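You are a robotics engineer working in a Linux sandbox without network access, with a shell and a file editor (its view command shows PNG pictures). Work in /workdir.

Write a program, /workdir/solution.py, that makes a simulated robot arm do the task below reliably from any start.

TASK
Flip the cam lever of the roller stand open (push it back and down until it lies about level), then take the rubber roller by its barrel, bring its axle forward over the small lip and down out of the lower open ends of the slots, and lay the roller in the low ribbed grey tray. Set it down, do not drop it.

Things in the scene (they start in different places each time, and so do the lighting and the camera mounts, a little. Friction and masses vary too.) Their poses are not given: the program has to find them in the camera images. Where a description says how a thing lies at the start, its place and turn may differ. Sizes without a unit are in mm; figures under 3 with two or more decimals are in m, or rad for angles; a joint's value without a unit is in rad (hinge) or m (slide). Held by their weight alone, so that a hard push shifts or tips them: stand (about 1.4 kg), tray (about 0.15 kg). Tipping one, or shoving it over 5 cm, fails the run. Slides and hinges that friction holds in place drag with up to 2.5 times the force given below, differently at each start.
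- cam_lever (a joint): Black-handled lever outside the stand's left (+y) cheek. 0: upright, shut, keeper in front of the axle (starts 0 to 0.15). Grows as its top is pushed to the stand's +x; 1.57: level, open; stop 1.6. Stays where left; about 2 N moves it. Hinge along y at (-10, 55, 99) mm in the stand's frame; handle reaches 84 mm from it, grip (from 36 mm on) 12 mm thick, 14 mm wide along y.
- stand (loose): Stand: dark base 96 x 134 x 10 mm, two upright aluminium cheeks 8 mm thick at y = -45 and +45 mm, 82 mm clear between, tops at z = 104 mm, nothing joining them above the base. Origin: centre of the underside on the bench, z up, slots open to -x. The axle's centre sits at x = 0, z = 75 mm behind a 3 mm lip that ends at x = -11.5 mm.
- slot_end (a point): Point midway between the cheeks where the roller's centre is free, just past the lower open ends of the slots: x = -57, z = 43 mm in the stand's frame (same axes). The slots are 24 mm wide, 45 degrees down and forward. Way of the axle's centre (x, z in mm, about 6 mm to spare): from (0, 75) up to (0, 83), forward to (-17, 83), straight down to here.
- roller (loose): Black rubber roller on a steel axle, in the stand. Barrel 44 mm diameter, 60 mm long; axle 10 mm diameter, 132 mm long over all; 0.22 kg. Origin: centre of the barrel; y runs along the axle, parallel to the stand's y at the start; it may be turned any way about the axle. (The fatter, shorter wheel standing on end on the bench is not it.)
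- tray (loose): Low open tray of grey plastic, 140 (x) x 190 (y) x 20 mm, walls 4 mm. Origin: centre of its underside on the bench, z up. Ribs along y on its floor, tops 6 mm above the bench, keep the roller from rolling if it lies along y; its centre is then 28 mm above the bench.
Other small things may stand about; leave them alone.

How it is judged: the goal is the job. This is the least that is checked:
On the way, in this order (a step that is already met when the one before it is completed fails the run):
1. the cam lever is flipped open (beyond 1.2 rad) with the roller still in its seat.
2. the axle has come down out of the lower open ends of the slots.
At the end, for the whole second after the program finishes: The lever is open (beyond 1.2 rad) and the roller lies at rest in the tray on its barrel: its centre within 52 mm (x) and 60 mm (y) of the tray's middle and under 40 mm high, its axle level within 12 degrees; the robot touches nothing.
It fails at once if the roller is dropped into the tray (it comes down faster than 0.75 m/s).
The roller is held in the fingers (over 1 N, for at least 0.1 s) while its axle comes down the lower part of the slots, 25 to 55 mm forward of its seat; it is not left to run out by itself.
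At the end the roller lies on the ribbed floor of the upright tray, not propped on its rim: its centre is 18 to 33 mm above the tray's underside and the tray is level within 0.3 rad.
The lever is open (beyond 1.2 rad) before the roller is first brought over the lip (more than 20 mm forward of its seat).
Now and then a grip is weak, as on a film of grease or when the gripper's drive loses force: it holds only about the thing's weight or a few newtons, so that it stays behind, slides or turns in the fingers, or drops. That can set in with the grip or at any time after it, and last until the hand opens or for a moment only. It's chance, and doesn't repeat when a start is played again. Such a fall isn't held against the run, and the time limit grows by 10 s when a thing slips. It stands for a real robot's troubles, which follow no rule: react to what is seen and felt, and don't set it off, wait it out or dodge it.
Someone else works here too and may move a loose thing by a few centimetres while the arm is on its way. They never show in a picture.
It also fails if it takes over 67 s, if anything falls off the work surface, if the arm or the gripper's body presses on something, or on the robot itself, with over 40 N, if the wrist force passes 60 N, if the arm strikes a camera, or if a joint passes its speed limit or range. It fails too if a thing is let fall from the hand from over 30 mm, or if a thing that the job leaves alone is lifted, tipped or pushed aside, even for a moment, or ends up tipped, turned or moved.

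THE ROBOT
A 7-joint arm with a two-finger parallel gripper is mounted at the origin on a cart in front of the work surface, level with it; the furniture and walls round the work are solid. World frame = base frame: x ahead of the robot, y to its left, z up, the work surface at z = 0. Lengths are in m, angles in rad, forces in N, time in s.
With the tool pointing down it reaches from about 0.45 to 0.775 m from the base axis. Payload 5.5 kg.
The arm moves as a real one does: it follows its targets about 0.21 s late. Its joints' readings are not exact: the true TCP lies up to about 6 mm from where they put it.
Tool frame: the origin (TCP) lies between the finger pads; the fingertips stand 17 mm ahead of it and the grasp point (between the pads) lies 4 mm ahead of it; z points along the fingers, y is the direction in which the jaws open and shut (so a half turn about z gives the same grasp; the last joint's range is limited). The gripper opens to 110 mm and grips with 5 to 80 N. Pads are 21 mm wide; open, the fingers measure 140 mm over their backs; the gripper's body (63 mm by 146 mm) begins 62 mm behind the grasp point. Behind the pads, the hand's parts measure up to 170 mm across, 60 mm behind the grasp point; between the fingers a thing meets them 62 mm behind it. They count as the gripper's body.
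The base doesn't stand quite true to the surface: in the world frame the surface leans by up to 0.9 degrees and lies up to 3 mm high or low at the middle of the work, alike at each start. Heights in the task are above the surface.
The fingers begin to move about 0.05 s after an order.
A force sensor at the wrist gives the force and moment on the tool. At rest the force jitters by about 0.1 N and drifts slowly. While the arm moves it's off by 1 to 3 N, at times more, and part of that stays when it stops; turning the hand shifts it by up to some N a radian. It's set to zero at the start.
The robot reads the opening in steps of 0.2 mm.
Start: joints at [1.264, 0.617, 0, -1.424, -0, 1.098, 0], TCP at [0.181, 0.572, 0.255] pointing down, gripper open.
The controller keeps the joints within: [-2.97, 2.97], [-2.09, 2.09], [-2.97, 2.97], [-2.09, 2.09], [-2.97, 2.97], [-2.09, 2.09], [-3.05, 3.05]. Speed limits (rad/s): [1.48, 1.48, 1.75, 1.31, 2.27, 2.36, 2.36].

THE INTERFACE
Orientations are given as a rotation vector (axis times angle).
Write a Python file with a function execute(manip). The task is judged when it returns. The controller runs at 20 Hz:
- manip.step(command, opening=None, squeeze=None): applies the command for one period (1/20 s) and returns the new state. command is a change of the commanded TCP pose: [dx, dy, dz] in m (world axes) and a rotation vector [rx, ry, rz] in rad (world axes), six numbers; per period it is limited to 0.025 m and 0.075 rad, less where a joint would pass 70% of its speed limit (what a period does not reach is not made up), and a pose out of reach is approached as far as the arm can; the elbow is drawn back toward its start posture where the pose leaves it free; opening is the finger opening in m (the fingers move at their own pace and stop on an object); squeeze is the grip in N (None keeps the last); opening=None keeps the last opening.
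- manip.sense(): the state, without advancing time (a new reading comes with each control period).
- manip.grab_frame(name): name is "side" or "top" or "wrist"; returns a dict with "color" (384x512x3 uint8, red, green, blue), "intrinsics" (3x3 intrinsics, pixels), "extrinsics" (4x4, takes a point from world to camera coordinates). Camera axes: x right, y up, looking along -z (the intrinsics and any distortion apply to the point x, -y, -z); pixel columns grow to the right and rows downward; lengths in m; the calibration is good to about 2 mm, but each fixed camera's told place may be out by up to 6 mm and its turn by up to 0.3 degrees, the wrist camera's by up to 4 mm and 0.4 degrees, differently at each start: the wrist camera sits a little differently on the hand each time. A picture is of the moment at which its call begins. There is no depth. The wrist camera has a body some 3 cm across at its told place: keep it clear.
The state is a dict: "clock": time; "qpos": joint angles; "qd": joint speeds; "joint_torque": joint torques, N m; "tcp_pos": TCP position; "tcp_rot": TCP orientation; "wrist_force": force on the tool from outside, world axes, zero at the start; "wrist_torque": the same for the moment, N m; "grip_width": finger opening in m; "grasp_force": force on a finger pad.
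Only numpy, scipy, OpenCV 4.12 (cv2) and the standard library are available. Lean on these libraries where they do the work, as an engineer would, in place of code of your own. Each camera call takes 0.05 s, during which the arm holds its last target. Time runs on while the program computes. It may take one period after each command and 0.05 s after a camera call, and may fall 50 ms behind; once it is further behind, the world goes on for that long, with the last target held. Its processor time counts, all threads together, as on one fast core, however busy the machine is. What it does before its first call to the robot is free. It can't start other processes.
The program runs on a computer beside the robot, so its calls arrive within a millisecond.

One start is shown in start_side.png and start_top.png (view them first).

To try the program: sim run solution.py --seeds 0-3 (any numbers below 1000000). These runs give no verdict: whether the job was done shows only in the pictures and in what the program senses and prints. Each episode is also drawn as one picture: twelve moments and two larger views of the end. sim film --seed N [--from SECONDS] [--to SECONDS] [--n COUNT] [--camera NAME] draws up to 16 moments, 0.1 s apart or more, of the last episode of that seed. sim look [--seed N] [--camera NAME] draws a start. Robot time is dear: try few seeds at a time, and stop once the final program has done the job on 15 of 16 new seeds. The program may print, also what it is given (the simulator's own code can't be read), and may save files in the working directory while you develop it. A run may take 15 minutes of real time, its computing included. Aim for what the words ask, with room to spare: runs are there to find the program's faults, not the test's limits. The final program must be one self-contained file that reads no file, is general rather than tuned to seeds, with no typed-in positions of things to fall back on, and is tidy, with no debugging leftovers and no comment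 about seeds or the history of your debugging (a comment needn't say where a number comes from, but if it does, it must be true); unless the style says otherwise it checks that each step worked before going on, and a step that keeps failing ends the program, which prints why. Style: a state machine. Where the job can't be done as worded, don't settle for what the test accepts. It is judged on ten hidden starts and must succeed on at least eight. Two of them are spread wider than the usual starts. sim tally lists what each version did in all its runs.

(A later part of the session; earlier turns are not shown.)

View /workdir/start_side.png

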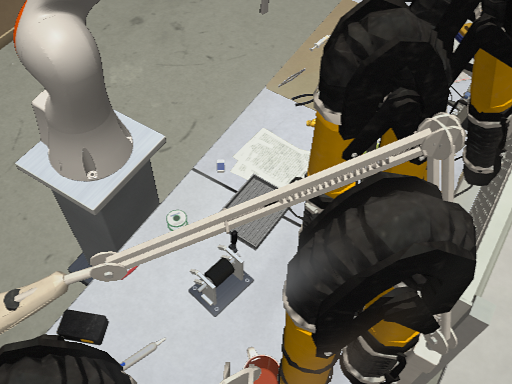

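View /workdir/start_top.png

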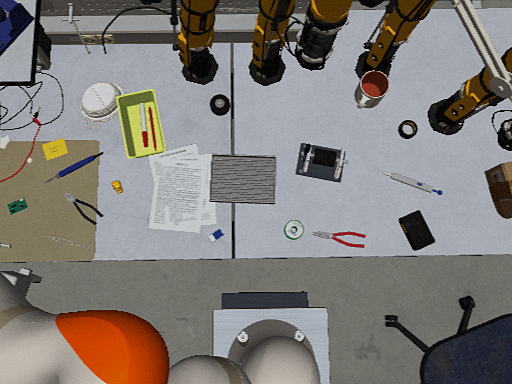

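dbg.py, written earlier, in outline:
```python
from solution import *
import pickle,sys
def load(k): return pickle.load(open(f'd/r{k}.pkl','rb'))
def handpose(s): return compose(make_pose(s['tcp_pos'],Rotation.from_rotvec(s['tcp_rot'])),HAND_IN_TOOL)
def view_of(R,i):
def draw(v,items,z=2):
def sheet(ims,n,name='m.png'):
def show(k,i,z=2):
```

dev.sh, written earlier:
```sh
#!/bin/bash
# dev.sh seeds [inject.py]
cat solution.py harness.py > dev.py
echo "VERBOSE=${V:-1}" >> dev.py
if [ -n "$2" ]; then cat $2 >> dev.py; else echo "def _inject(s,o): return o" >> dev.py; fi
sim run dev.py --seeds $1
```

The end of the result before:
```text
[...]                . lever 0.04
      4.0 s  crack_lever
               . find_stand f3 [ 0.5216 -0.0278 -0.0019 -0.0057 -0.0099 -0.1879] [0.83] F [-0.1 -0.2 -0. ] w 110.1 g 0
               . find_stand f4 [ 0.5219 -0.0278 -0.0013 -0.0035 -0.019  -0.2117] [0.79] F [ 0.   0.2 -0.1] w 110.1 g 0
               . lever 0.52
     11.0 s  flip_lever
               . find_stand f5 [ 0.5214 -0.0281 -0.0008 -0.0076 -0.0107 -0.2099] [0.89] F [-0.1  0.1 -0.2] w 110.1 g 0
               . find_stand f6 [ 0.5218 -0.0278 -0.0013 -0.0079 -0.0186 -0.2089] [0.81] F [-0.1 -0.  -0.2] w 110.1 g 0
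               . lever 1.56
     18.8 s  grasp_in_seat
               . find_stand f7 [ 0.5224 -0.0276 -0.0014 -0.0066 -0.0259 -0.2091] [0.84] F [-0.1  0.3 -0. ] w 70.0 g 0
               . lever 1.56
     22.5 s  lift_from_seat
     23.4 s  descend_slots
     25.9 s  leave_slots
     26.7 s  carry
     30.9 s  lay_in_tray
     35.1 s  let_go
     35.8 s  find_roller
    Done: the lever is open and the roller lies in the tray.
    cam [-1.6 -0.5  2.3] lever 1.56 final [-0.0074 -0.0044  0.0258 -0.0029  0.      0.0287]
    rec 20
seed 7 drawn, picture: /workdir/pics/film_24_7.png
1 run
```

```bash
cd /workdir; cat > inj_w.py <<'E'
def _inject(s,o): return o
_ls=lever_stroke
def lever_stroke(st,a,b,w): return _ls(st,a,b,min(w,0.1))
Job.grasp_in_seat=lambda self: None
E
./dev.sh 6-7 inj_w.py | cut -c1-150; python3 -c "
from dbg import *
for k,a,b in ((19,6,9.5),(18,7,9.5)):
    for s,c,o in load(k)['steps'][::2]:
        if a<s['clock']<b: print(round(s['clock'],2),(handpose(s)[:3]*1e3).round(0),handpose(s)[4].round(2),s['wrist_force'].round(1))
    print()"
```

```text
seed 6: ran (24.24 s, 0.74 s of it while the program computed)
  peaks (forces smoothed over 0.04 s; joint_speed as a share of its limit): {'wrist_N': 6.42, 'joint_speed': 0.37}
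  printed:
      0.0 s  survey
      0.0 s  view_stand
               . find_stand f2 [ 0.5588  0.0468 -0.0009 -0.0063 -0.0147 -0.0924] [0.79] F [-0.4 -0.  -0.1] w 110.1 g 0
               . lever 0.04
      3.7 s  crack_lever
               . find_stand f3 [ 0.5596  0.0454 -0.0044 -0.0034 -0.008  -0.0859] [0.81] F [-0.2  0.1 -0.1] w 110.1 g 0
               . find_stand f4 [ 0.5648  0.0476 -0.0017 -0.0011 -0.015  -0.2395] [0.74, 0.71, 0.64] F [-0.3  0.1  0.4] w 110.1 g 0
               . lever 0.32
             did not work: the lever has not given
      8.7 s  view_stand
               . find_stand f5 [ 0.5647  0.0479 -0.0009 -0.0031 -0.0149 -0.2413] [0.78] F [-0.1 -0.1  0.2] w 110.1 g 0
               . lever 0.2
      9.8 s  crack_lever
               . find_stand f6 [ 0.5648  0.0472 -0.002  -0.0049 -0.0081 -0.2327] [0.78] F [-0.4 -0.1  0.3] w 110.1 g 0
               . find_stand f7 [ 0.5647  0.0479 -0.0003 -0.0035 -0.0145 -0.2421] [0.76] F [-0.2  0.1  0.3] w 110.1 g 0
               . lever 0.52
     14.7 s  flip_lever
               . find_stand f8 [ 0.5642  0.0474 -0.0013 -0.002  -0.0108 -0.241 ] [0.83] F [-0.1  0.2  0.2] w 110.1 g 0
               . find_stand f9 [ 0.5646  0.0478 -0.0008 -0.0056 -0.0145 -0.2403] [0.77] F [-0.1  0.5 -0.1] w 110.1 g 0
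               . lever 1.56
     22.9 s  <lambda>
    Done: the lever is open and the roller lies in the tray.
    cam [ 0.7 -0.3  4.2] lever 1.56 final None
    rec 22
seed 7: ran (24.09 s, 0.79 s of it while the program computed)
  peaks (forces smoothed over 0.04 s; joint_speed as a share of its limit): {'wrist_N': 4.93, 'joint_speed': 0.38}
  printed:
      0.0 s  survey
      0.0 s  view_stand
               . find_stand f2 [ 0.5213 -0.0271 -0.0002 -0.0084 -0.0172 -0.1944] [0.82] F [-0.1 -0.1 -0.1] w 110.1 g 0
               . lever 0.04
      3.9 s  crack_lever
               . find_stand f3 [ 0.5221 -0.0283 -0.0043 -0.0023 -0.0085 -0.1942] [0.88] F [-0.1 -0.1  0.1] w 110.1 g 0
               . find_stand f4 [ 0.5295 -0.0278 -0.0012 -0.0037 -0.0184 -0.3799] [0.78] F [-0.1  0.2 -0. ] w 110.1 g 0
               . lever 0.28
             did not work: the lever has not given
      9.0 s  view_stand
               . find_stand f5 [ 0.5293 -0.0279 -0.0012 -0.0073 -0.0175 -0.3816] [0.81] F [-0.  -0.1  0. ] w 110.1 g 0
               . lever 0.24
     10.1 s  crack_lever
               . find_stand f6 [ 0.5292 -0.0282 -0.0017 -0.0054 -0.0132 -0.3779] [0.88] F [-0.1  0.2  0. ] w 110.1 g 0
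               . find_stand f7 [ 0.5293 -0.0282 -0.002  -0.0042 -0.02   -0.3812] [0.81] F [-0.3 -0.3 -0. ] w 110.1 g 0
               . lever 0.52
     15.0 s  flip_lever
               . find_stand f8 [ 0.5288 -0.0286 -0.0019 -0.0069 -0.0138 -0.3819] [0.87] F [-0.1  0.1  0.2] w 110.1 g 0
               . find_stand f9 [ 0.5293 -0.0279 -0.0013 -0.0043 -0.0196 -0.3811] [0.81] F [ 0.2  0.1 -0.1] w 110.1 g 0
               . lever 1.6
     22.7 s  <lambda>
    Done: the lever is open and the roller lies in the tray.
    cam [-1.6 -0.5  2.3] lever 1.6 final None
    rec 21
seed 6 drawn, picture: /workdir/pics/film_26_6.png
seed 7 drawn, picture: /workdir/pics/film_26_7.png
2 run
6.09 [470. 114. 218.] 0.46 [-0.4 -0.2  0.6]
6.19 [470. 114. 218.] 0.47 [-0.4  0.2  0.1]
6.29 [470. 114. 218.] 0.48 [-0.2  0.3  0.3]
6.39 [470. 114. 218.] 0.48 [-0.3  0.2  0.2]
6.49 [470. 114. 218.] 0.48 [-0.4  0.3  0.2]
6.59 [471. 114. 218.] 0.48 [-0.6 -0.  -0.1]
6.69 [472. 114. 218.] 0.48 [-0.5  0.3 -0. ]
6.79 [474. 114. 218.] 0.48 [-0.3  0.   0.7]
6.89 [477. 114. 218.] 0.48 [-0.5 -0.4  0.2]
6.99 [481. 113. 218.] 0.48 [-0.6 -0.   0.5]
7.09 [485. 113. 218.] 0.48 [-0.9  0.3  0.3]
7.19 [488. 113. 218.] 0.48 [-0.1  0.1 -0.4]
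7.29 [492. 112. 218.] 0.48 [-3.2  1.9  7. ]
7.39 [495. 112. 217.] 0.48 [-3.4  1.1 10.7]
7.49 [499. 112. 216.] 0.48 [-2.5 -0.2  7.5]
7.59 [503. 111. 215.] 0.48 [-3.4 -0.4  7.7]
7.69 [506. 111. 214.] 0.48 [-1.9  0.3  6.5]
7.79 [510. 111. 212.] 0.48 [-2.3  0.1  6. ]
7.89 [513. 110. 211.] 0.48 [-2.6  0.3  6. ]
7.99 [516. 110. 209.] 0.48 [-2.2  0.1  4.3]
8.09 [519. 110. 208.] 0.48 [-1.9 -0.5  4.3]
8.19 [521. 110. 206.] 0.48 [-1.8 -0.   4.4]
8.29 [523. 109. 205.] 0.48 [-1.8 -0.   4.1]
8.39 [523. 109. 205.] 0.48 [-1.7  0.   4.3]
8.49 [523. 109. 205.] 0.48 [-1.6  0.1  4.6]
8.59 [523. 109. 206.] 0.48 [-0.3  0.1 -0.6]
8.69 [522. 109. 210.] 0.48 [-0.2 -0.2 -0.2]
8.79 [519. 110. 218.] 0.48 [ 0.1  0.  -0.7]
8.89 [516. 110. 229.] 0.48 [-1.5  0.2  0.6]
8.99 [514. 110. 238.] 0.48 [-0.1  0.5  1.5]
9.09 [513. 110. 242.] 0.48 [-0.1  0.3  0.6]
9.19 [512. 110. 244.] 0.48 [-0.3 -0.2  0.5]
9.29 [512. 110. 244.] 0.48 [-0.2 -0.2 -0. ]
9.39 [512. 110. 245.] 0.48 [-0.1 -0.3 -0.2]
9.49 [512. 110. 245.] 0.48 [-0.1  0.  -0.3]

7.07 [ 514. -159.  216.] 0.43 [ 0.4 -0.2 -0.1]
7.17 [ 514. -159.  216.] 0.44 [ 0.1 -0.1  0. ]
7.27 [ 514. -159.  216.] 0.44 [ 0.5 -0.4  0. ]
7.37 [ 514. -159.  216.] 0.44 [ 0.4 -0.2 -0.1]
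7.47 [ 515. -159.  216.] 0.44 [ 0.4 -0.4 -0.1]
7.57 [ 516. -160.  216.] 0.43 [ 0.1 -0.3 -0. ]
7.67 [ 517. -160.  215.] 0.42 [-0.4 -0.1 -0.2]
7.77 [ 520. -160.  215.] 0.41 [0.6 0.1 0.1]
7.87 [ 523. -161.  214.] 0.4 [ 0.2 -0.6 -0.2]
7.97 [ 526. -161.  212.] 0.38 [0.7 0.3 0.1]
8.07 [ 529. -162.  211.] 0.37 [ 0.8 -0.2  0.1]
8.17 [ 532. -162.  210.] 0.35 [-2.8  1.   5.1]
8.27 [ 535. -163.  209.] 0.35 [-2.2  1.5  4.4]
8.37 [ 538. -163.  207.] 0.34 [-1.8  0.5  4.8]
8.47 [ 542. -164.  205.] 0.33 [-1.8  0.3  4.9]
8.57 [ 545. -164.  203.] 0.31 [-1.5  0.7  4.1]
8.67 [ 548. -165.  201.] 0.3 [-1.5 -0.   4. ]
8.77 [ 550. -165.  199.] 0.29 [-1.6 -0.   4.1]
8.87 [ 553. -165.  197.] 0.28 [-1.7 -0.2  4.2]
8.97 [ 555. -166.  195.] 0.27 [-2.4 -0.2  4.4]
9.07 [ 556. -166.  193.] 0.27 [-2.7 -0.3  4.2]
9.17 [ 557. -166.  193.] 0.26 [-2.6 -0.   4.9]
9.27 [ 557. -166.  192.] 0.26 [-2.4 -0.1  4.5]
9.37 [ 557. -166.  192.] 0.26 [-2.2 -0.2  5. ]
9.47 [ 557. -166.  193.] 0.26 [ 0.2  0.1 -1.2]
```

```bash
cd /workdir; cat > inj_a.py <<'E'
def _inject(s,o): return o
# pretend the grip is weak at the slot's end, then leave the roller skewed somewhere else and forget where
_ds=Job.descend_slots
def descend_slots(self):
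    _ds(self); return self.guide_to_bench
Job.descend_slots=descend_slots
_carry=Job.carry; _n=[0]
def carry(self):
    _n[0]+=1
    if _n[0]>1: return _carry(self)
    self.rise(140)
    p=np.array([.52,-.16 if self.stand[1]>0 else .15,.14,0,0,0.6]) if False else np.r_[(self.stand[:2]+self.tray[:2])/2+[-.02,0],.14,0,0,.7]
    self.robot.move(p,CARRY); self.robot.move(p-[0,0,.108,0,0,0],NEAR); self.robot.touch_down(.012); self.robot.release(); self.rise(140)
    self.roller=upright(self.robot.pose); return self.search_bench
Job.carry=carry
Job.view_stand=Job.view_stand
E
cat > inj_b.py <<'E'
_st={'n':0}
def _inject(s,o):
    j=_JOB[0]
    if j.robot.holding and j.robot.pose[2]>.13 and apart(j.robot.pose,j.stand)>.15 and _st['n']==0: _st['n']=1
    if 0<_st['n']<5: _st['n']+=1; return 0.05
    if _st['n']==5: _st['n']=6; return 0.0
    return o
E
./dev.sh 15 inj_b.py | cut -c1-170 | tail -n +1 | grep -v "find_stand\|\. lever";./dev.sh 28 inj_a.py | cut -c1-170 | grep -v "find_stand\|\. lever"
```

```text
seed 15: ran (63.56 s, 1.11 s of it while the program computed)
  peaks (forces smoothed over 0.04 s; joint_speed as a share of its limit): {'wrist_N': 4.35, 'joint_speed': 0.51}
  printed:
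      0.0 s  survey
      0.0 s  view_stand
      3.1 s  crack_lever
      9.7 s  flip_lever
     17.5 s  grasp_in_seat
             did not work: the grip is weak or has missed
     21.2 s  let_go_in_seat
     23.3 s  grasp_in_seat
     25.9 s  lift_from_seat
               . fit_between_cheeks f9 [-0.0, 1.4, 2.0, -0.0, 0.0, 0.0] [0.83] F [ 0.3 -0.   0.5] w 43.4 g 40
               . fit_between_cheeks f10 [-0.0, 1.4, 2.7, -0.0, 0.0, 0.0] [0.81, 0.78] F [ 0.1 -0.  -1.9] w 43.4 g 40
     26.8 s  descend_slots
     29.3 s  leave_slots
               . measure_hold f11 (0.5, [-0.3, 2.0, 2.7, -17.3, 0.0, -0.0]) [0.72, 0.71, 0.7] F [-0.1 -0.  -1.8] w 43.4 g 40
     30.1 s  carry
             did not work: the fingers have closed on nothing
     34.2 s  check_hand
     34.2 s  let_go
     34.8 s  find_roller
               . loose_roller f12 [ 0.4505  0.1209  0.0205 -0.0034  0.     -0.302 ] [0.96, 0.96, 0.96] F [0.1 0.2 0.3] w 109.5 g 0
               . loose_roller f13 [ 0.4499  0.1209  0.021  -0.0027  0.     -0.3061] [0.97, 0.97, 0.97] F [-0.  -0.   0.4] w 110.1 g 0
     37.4 s  pick_up
               . loose_grasp f13 [0.     0.     0.     0.0027 0.     0.    ] [] F [-0.  -0.   0.4] w 110.1 g 0
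             did not work: the grip is weak or has missed
     41.6 s  put_down
     42.0 s  let_go
     42.6 s  find_roller
               . loose_roller f14 [ 0.4487  0.1215  0.0212 -0.001   0.     -0.3068] [0.96, 0.95, 0.92] F [-0.   0.   0.2] w 109.5 g 0
     44.8 s  pick_up
               . loose_grasp f14 [0.    0.    0.    0.001 0.    0.   ] [] F [-0.   0.   0.2] w 109.5 g 0
               . measure_hold f15 (0.6, [-0.1, 0.9, 0.3, -20.5, 0.0, -0.0]) [0.84] F [-0.1 -0.1 -2.2] w 43.4 g 40
     49.8 s  carry
     55.2 s  lay_in_tray
               . measure_hold f16 (0.0, [0.1, 1.2, 0.8, -20.3, 0.0, -0.0]) [0.86] F [-0.1  0.  -1.7] w 43.4 g 40
               . find_tray f16 [ 0.5163 -0.2641  0.0015  0.      0.     -0.0818] [1.0, 1.0, 1.0] F [-0.1  0.  -1.7] w 43.4 g 40
               . laying_pose f16 [-0.0071 -0.0011  0.0272  0.0203  0.      0.    ] [] F [-0.1  0.  -1.7] w 43.4 g 40
               . measure_hold f17 (0.0, [0.0, 1.2, 0.9, -20.5, 0.0, -0.0]) [0.9] F [ 0.1 -0.1 -1.8] w 43.4 g 40
               . find_tray f17 [ 0.5165 -0.2641  0.0009  0.      0.     -0.0822] [1.0, 1.0, 0.99] F [ 0.1 -0.1 -1.8] w 43.4 g 40
               . laying_pose f17 [-0.007  -0.0011  0.0271  0.0205  0.      0.    ] [] F [ 0.1 -0.1 -1.8] w 43.4 g 40
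     59.3 s  let_go
     59.9 s  find_roller
               . loose_roller f18 [ 0.5091 -0.2638  0.0288 -0.0046  0.     -0.0577] [0.97, 0.97, 0.9] F [0.2 0.1 0. ] w 109.5 g 0
               . find_tray f18 [ 0.5162 -0.2644  0.0025  0.      0.     -0.083 ] [1.0, 1.0, 0.98] F [0.2 0.1 0. ] w 109.5 g 0
    Done: the lever is open and the roller lies in the tray.
    cam [-4.2  0.5  3.9] lever 1.52 final [-0.0072  0.      0.0263 -0.0046  0.      0.0252]
    rec 23
seed 15 drawn, picture: /workdir/pics/film_27_15.png
1 run
seed 28: stopped at 67.00 s: out of time (67.0 s, 1.34 s of it while the program computed)
  peaks (forces smoothed over 0.04 s; joint_speed as a share of its limit): {'wrist_N': 23.79, 'joint_speed': 0.5}
  printed:
      0.0 s  survey
      0.0 s  view_stand
      3.1 s  crack_lever
     10.1 s  flip_lever
     18.0 s  grasp_in_seat
     21.8 s  lift_from_seat
               . fit_between_cheeks f8 [-0.1, -1.9, 2.0, 0.0, 0.0, 0.0] [0.86] F [ 0.1 -0.2  0.4] w 43.4 g 40
               . fit_between_cheeks f9 [-0.1, -1.9, 2.8, -0.0, 0.0, 0.0] [0.67, 0.67] F [-0.2 -0.1 -1.5] w 43.4 g 40
     22.6 s  descend_slots
     25.1 s  guide_to_bench
     26.6 s  put_down
     27.7 s  let_go
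     28.3 s  find_roller
               . loose_roller f10 [ 0.4179  0.3217  0.0202  0.0009  0.     -0.3351] [0.96, 0.96, 0.96] F [ 0.  -0.2 -0. ] w 109.5 g 0
     30.4 s  pick_up
               . loose_grasp f10 [-0.0005  0.      0.004  -0.0009 -0.12    0.0001] [] F [ 0.  -0.2 -0. ] w 109.5 g 0
               . measure_hold f11 (0.0, [-0.4, -0.1, -2.3, -0.6, 0.0, 0.0]) [0.91] F [-0.2 -0.3 -1.9] w 43.4 g 40
     35.5 s  carry
     45.9 s  search_bench
               . loose_roller f12 [0.4794 0.0399 0.0215 0.0004 0.     0.7116] [1.0, 1.0, 1.0] F [ 0.  -0.5  0.1] w 57.9 g 0
     49.8 s  find_roller
               . loose_roller f13 [0.4823 0.0329 0.0205 0.0011 0.     0.7009] [0.99, 0.99, 0.99] F [-0.2 -0.2 -0. ] w 110.1 g 0
               . loose_roller f14 [0.4823 0.033  0.0206 0.0027 0.     0.7008] [1.0, 1.0, 1.0] F [-0.1 -0.2  0. ] w 110.1 g 0
     53.7 s  pick_up
               . loose_grasp f14 [ 0.      0.      0.     -0.0027  0.      0.    ] [] F [-0.1 -0.2  0. ] w 110.1 g 0
               . measure_hold f15 (0.2, [-0.2, -1.1, 1.1, -5.3, 0.0, 0.0]) [0.93] F [-0.2 -0.2 -1.9] w 43.4 g 40
     58.8 s  carry
     63.4 s  lay_in_tray
               . measure_hold f16 (0.0, [-0.1, -1.0, 1.3, -4.0, 0.0, 0.0]) [0.96] F [ 0.2 -0.  -1.6] w 43.4 g 40
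               . find_tray f16 [ 0.5221 -0.2424 -0.0054  0.      0.      0.2207] [1.0, 0.99, 0.99] F [ 0.2 -0.  -1.6] w 43.4 g 40
               . laying_pose f16 [-0.0069  0.001   0.0267  0.004   0.     -0.    ] [] F [ 0.2 -0.  -1.6] w 43.4 g 40
               . measure_hold f17 (0.0, [-0.1, -0.9, 1.4, -4.1, 0.0, 0.0]) [0.93] F [ 0.1 -0.  -1.7] w 43.4 g 40
               . find_tray f17 [ 0.5208 -0.2437  0.0013  0.      0.      0.2212] [1.0, 1.0, 1.0] F [ 0.1 -0.  -1.7] w 43.4 g 40
               . laying_pose f17 [-0.0069  0.0009  0.0266  0.0041 -0.      0.    ] [] F [ 0.1 -0.  -1.7] w 43.4 g 40
    cam [-2.3  1.4 -0.5] lever 1.52 final [0.0231 0.2784 0.0193 0.0027 0.     0.4796]
    rec 24
seed 28 drawn, picture: /workdir/pics/film_28_28.png
1 run
```

```bash
cd /workdir; python3 -c "
from dbg import *
S=load(24)['steps'];print([(round(s['clock'],1),round(np.linalg.norm(s['wrist_force']))) for s,_,_ in S if np.linalg.norm(s['wrist_force'])>6])
for k,i in ((24,16),(7,15)):
  for f in load(k)['fits']:
    if f[0]==i and len(f[1][0][0])<=8: print(len(f[1]),len(f[1][0][0]),f[2])
"; python3 dbg.py 24:16 24:10 23:12 24:11
```

View /workdir/m.png

```text
[(6.7, 6), (6.8, 10), (6.8, 9), (6.9, 7), (6.9, 7), (7.0, 7), (7.0, 6), (13.8, 6), (14.3, 6), (27.7, 7), (27.7, 9), (27.8, 10), (27.8, 12), (27.9, 12), (27.9, 12), (28.0, 12), (28.0, 12), (28.1, 11), (28.1, 12), (28.2, 11), (28.2, 12), (28.3, 12), (28.3, 12), (28.4, 12), (43.5, 9), (43.5, 25), (43.6, 25), (43.6, 14)]
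1 4 (array([ 0.52  , -0.2391,  0.0019,  0.    ,  0.    ,  0.2212]), np.float64(0.9939759036144579), 166)
1 8 (array([ 0.5163, -0.2342, -0.0051,  0.    ,  0.    ,  0.2206]), np.float64(0.6069364161849711), 173)
1 4 (array([ 0.52  , -0.2391,  0.0019,  0.    ,  0.    ,  0.2212]), np.float64(0.9939759036144579), 166)
1 8 (array([ 0.5183, -0.2435, -0.0051,  0.    ,  0.    ,  0.2204]), np.float64(1.0), 166)
1 4 (array([ 0.5221, -0.2403,  0.0017,  0.    ,  0.    ,  0.2533]), np.float64(0.573170731707317), 164)
1 8 (array([ 0.5221, -0.2426, -0.0051,  0.    ,  0.    ,  0.2203]), np.float64(0.9939024390243902), 164)
1 4 (array([ 0.5195, -0.2465, -0.0014,  0.    ,  0.    , -0.0099]), np.float64(0.1901840490797546), 163)
1 8 (array([ 0.5212, -0.2451, -0.0016,  0.    ,  0.    , -0.0011]), np.float64(0.1497005988023952), 167)
1 4 (array([ 0.5074, -0.1829,  0.0019,  0.    ,  0.    ,  0.2211]), np.float64(0.6791044776119403), 134)
1 8 (array([ 0.5049, -0.1835, -0.0051,  0.    ,  0.    ,  0.2209]), np.float64(0.6716417910447762), 134)
1 4 (array([ 0.4589, -0.2528, -0.0005,  0.    ,  0.    ,  0.2206]), np.float64(0.4110429447852761), 163)
1 8 (array([ 0.4546, -0.258 ,  0.0008,  0.    ,  0.    ,  0.2218]), np.float64(0.4025157232704403), 159)
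2 4 (array([ 0.52  , -0.2391,  0.0017,  0.    ,  0.    ,  0.2206]), np.float64(0.8018018018018018), 333)
2 4 (array([ 0.52  , -0.2391,  0.0017,  0.    ,  0.    ,  0.2206]), np.float64(0.8018018018018018), 333)
2 4 (array([ 0.5183, -0.2433, -0.0055,  0.    ,  0.    ,  0.2213]), np.float64(0.7379518072289156), 332)
2 4 (array([ 0.5221, -0.2424, -0.0054,  0.    ,  0.    ,  0.2207]), np.float64(0.8079268292682927), 328)
1 4 (array([ 0.7005, -0.0828,  0.0085,  0.    ,  0.    ,  0.1775]), np.float64(0.9866666666666667), 225)
1 8 (array([ 0.7038, -0.0861, -0.0052,  0.    ,  0.    ,  0.1785]), np.float64(0.9911504424778761), 226)
1 4 (array([ 0.7005, -0.0828,  0.0085,  0.    ,  0.    ,  0.1775]), np.float64(0.9866666666666667), 225)
1 8 (array([ 0.7038, -0.0861, -0.0052,  0.    ,  0.    ,  0.1785]), np.float64(0.9911504424778761), 226)
1 4 (array([ 0.7446, -0.0788,  0.001 ,  0.    ,  0.    ,  0.0844]), np.float64(0.19), 200)
1 8 (array([ 0.744 , -0.0788, -0.0036,  0.    ,  0.    ,  0.1751]), np.float64(0.5545851528384279), 229)
1 4 (array([ 0.7054, -0.0842,  0.002 ,  0.    ,  0.    ,  0.0938]), np.float64(0.32589285714285715), 224)
1 8 (array([ 0.7053, -0.0856, -0.0028,  0.    ,  0.    ,  0.1637]), np.float64(0.6814159292035398), 226)
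1 4 (array([ 0.7575, -0.0761, -0.0008,  0.    ,  0.    ,  0.0882]), np.float64(0.21978021978021978), 182)
1 8 (array([ 0.7655, -0.0789, -0.0014,  0.    ,  0.    ,  0.0848]), np.float64(0.2756756756756757), 185)
1 4 (array([ 0.7242, -0.0785,  0.0009,  0.    ,  0.    ,  0.177 ]), np.float64(0.5175438596491229), 228)
1 8 (array([ 0.7297, -0.0813, -0.0037,  0.    ,  0.    ,  0.1775]), np.float64(0.5982532751091703), 229)
2 4 (array([ 0.7005, -0.0828,  0.0087,  0.    ,  0.    ,  0.1775]), np.float64(0.6984478935698448), 451)
2 4 (array([ 0.7036, -0.086 , -0.0052,  0.    ,  0.    ,  0.1787]), np.float64(0.7405764966740577), 451)
2 4 (array([ 0.7005, -0.0828,  0.0087,  0.    ,  0.    ,  0.1775]), np.float64(0.6984478935698448), 451)
2 4 (array([ 0.7036, -0.086 , -0.0052,  0.    ,  0.    ,  0.1787]), np.float64(0.7405764966740577), 451)
```

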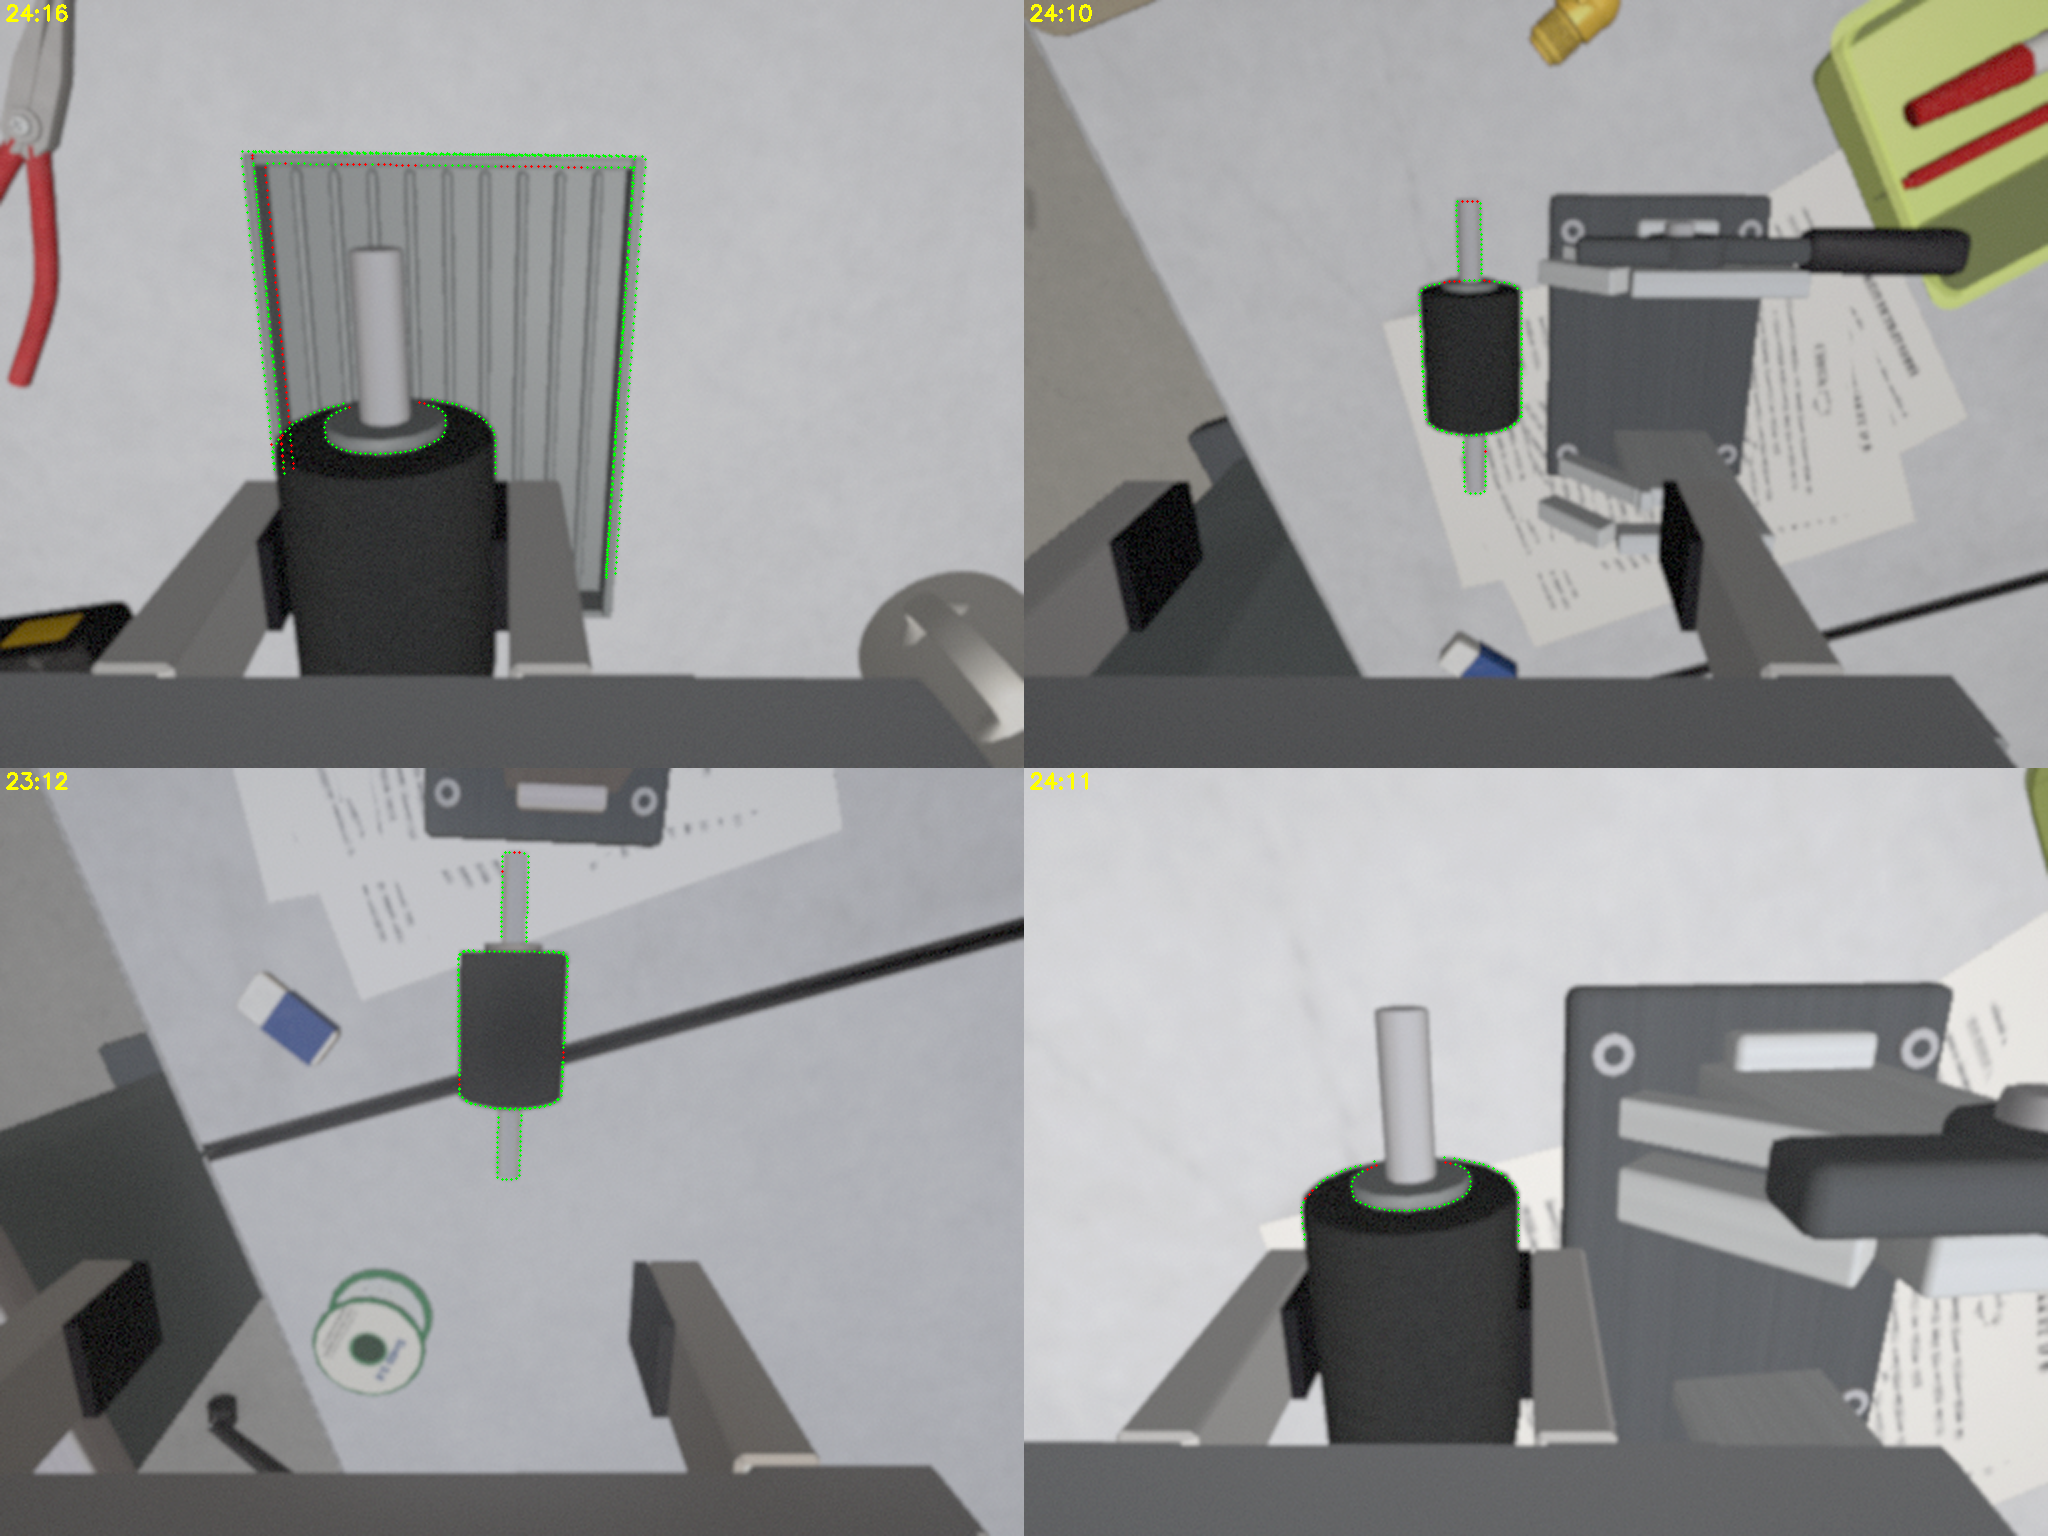

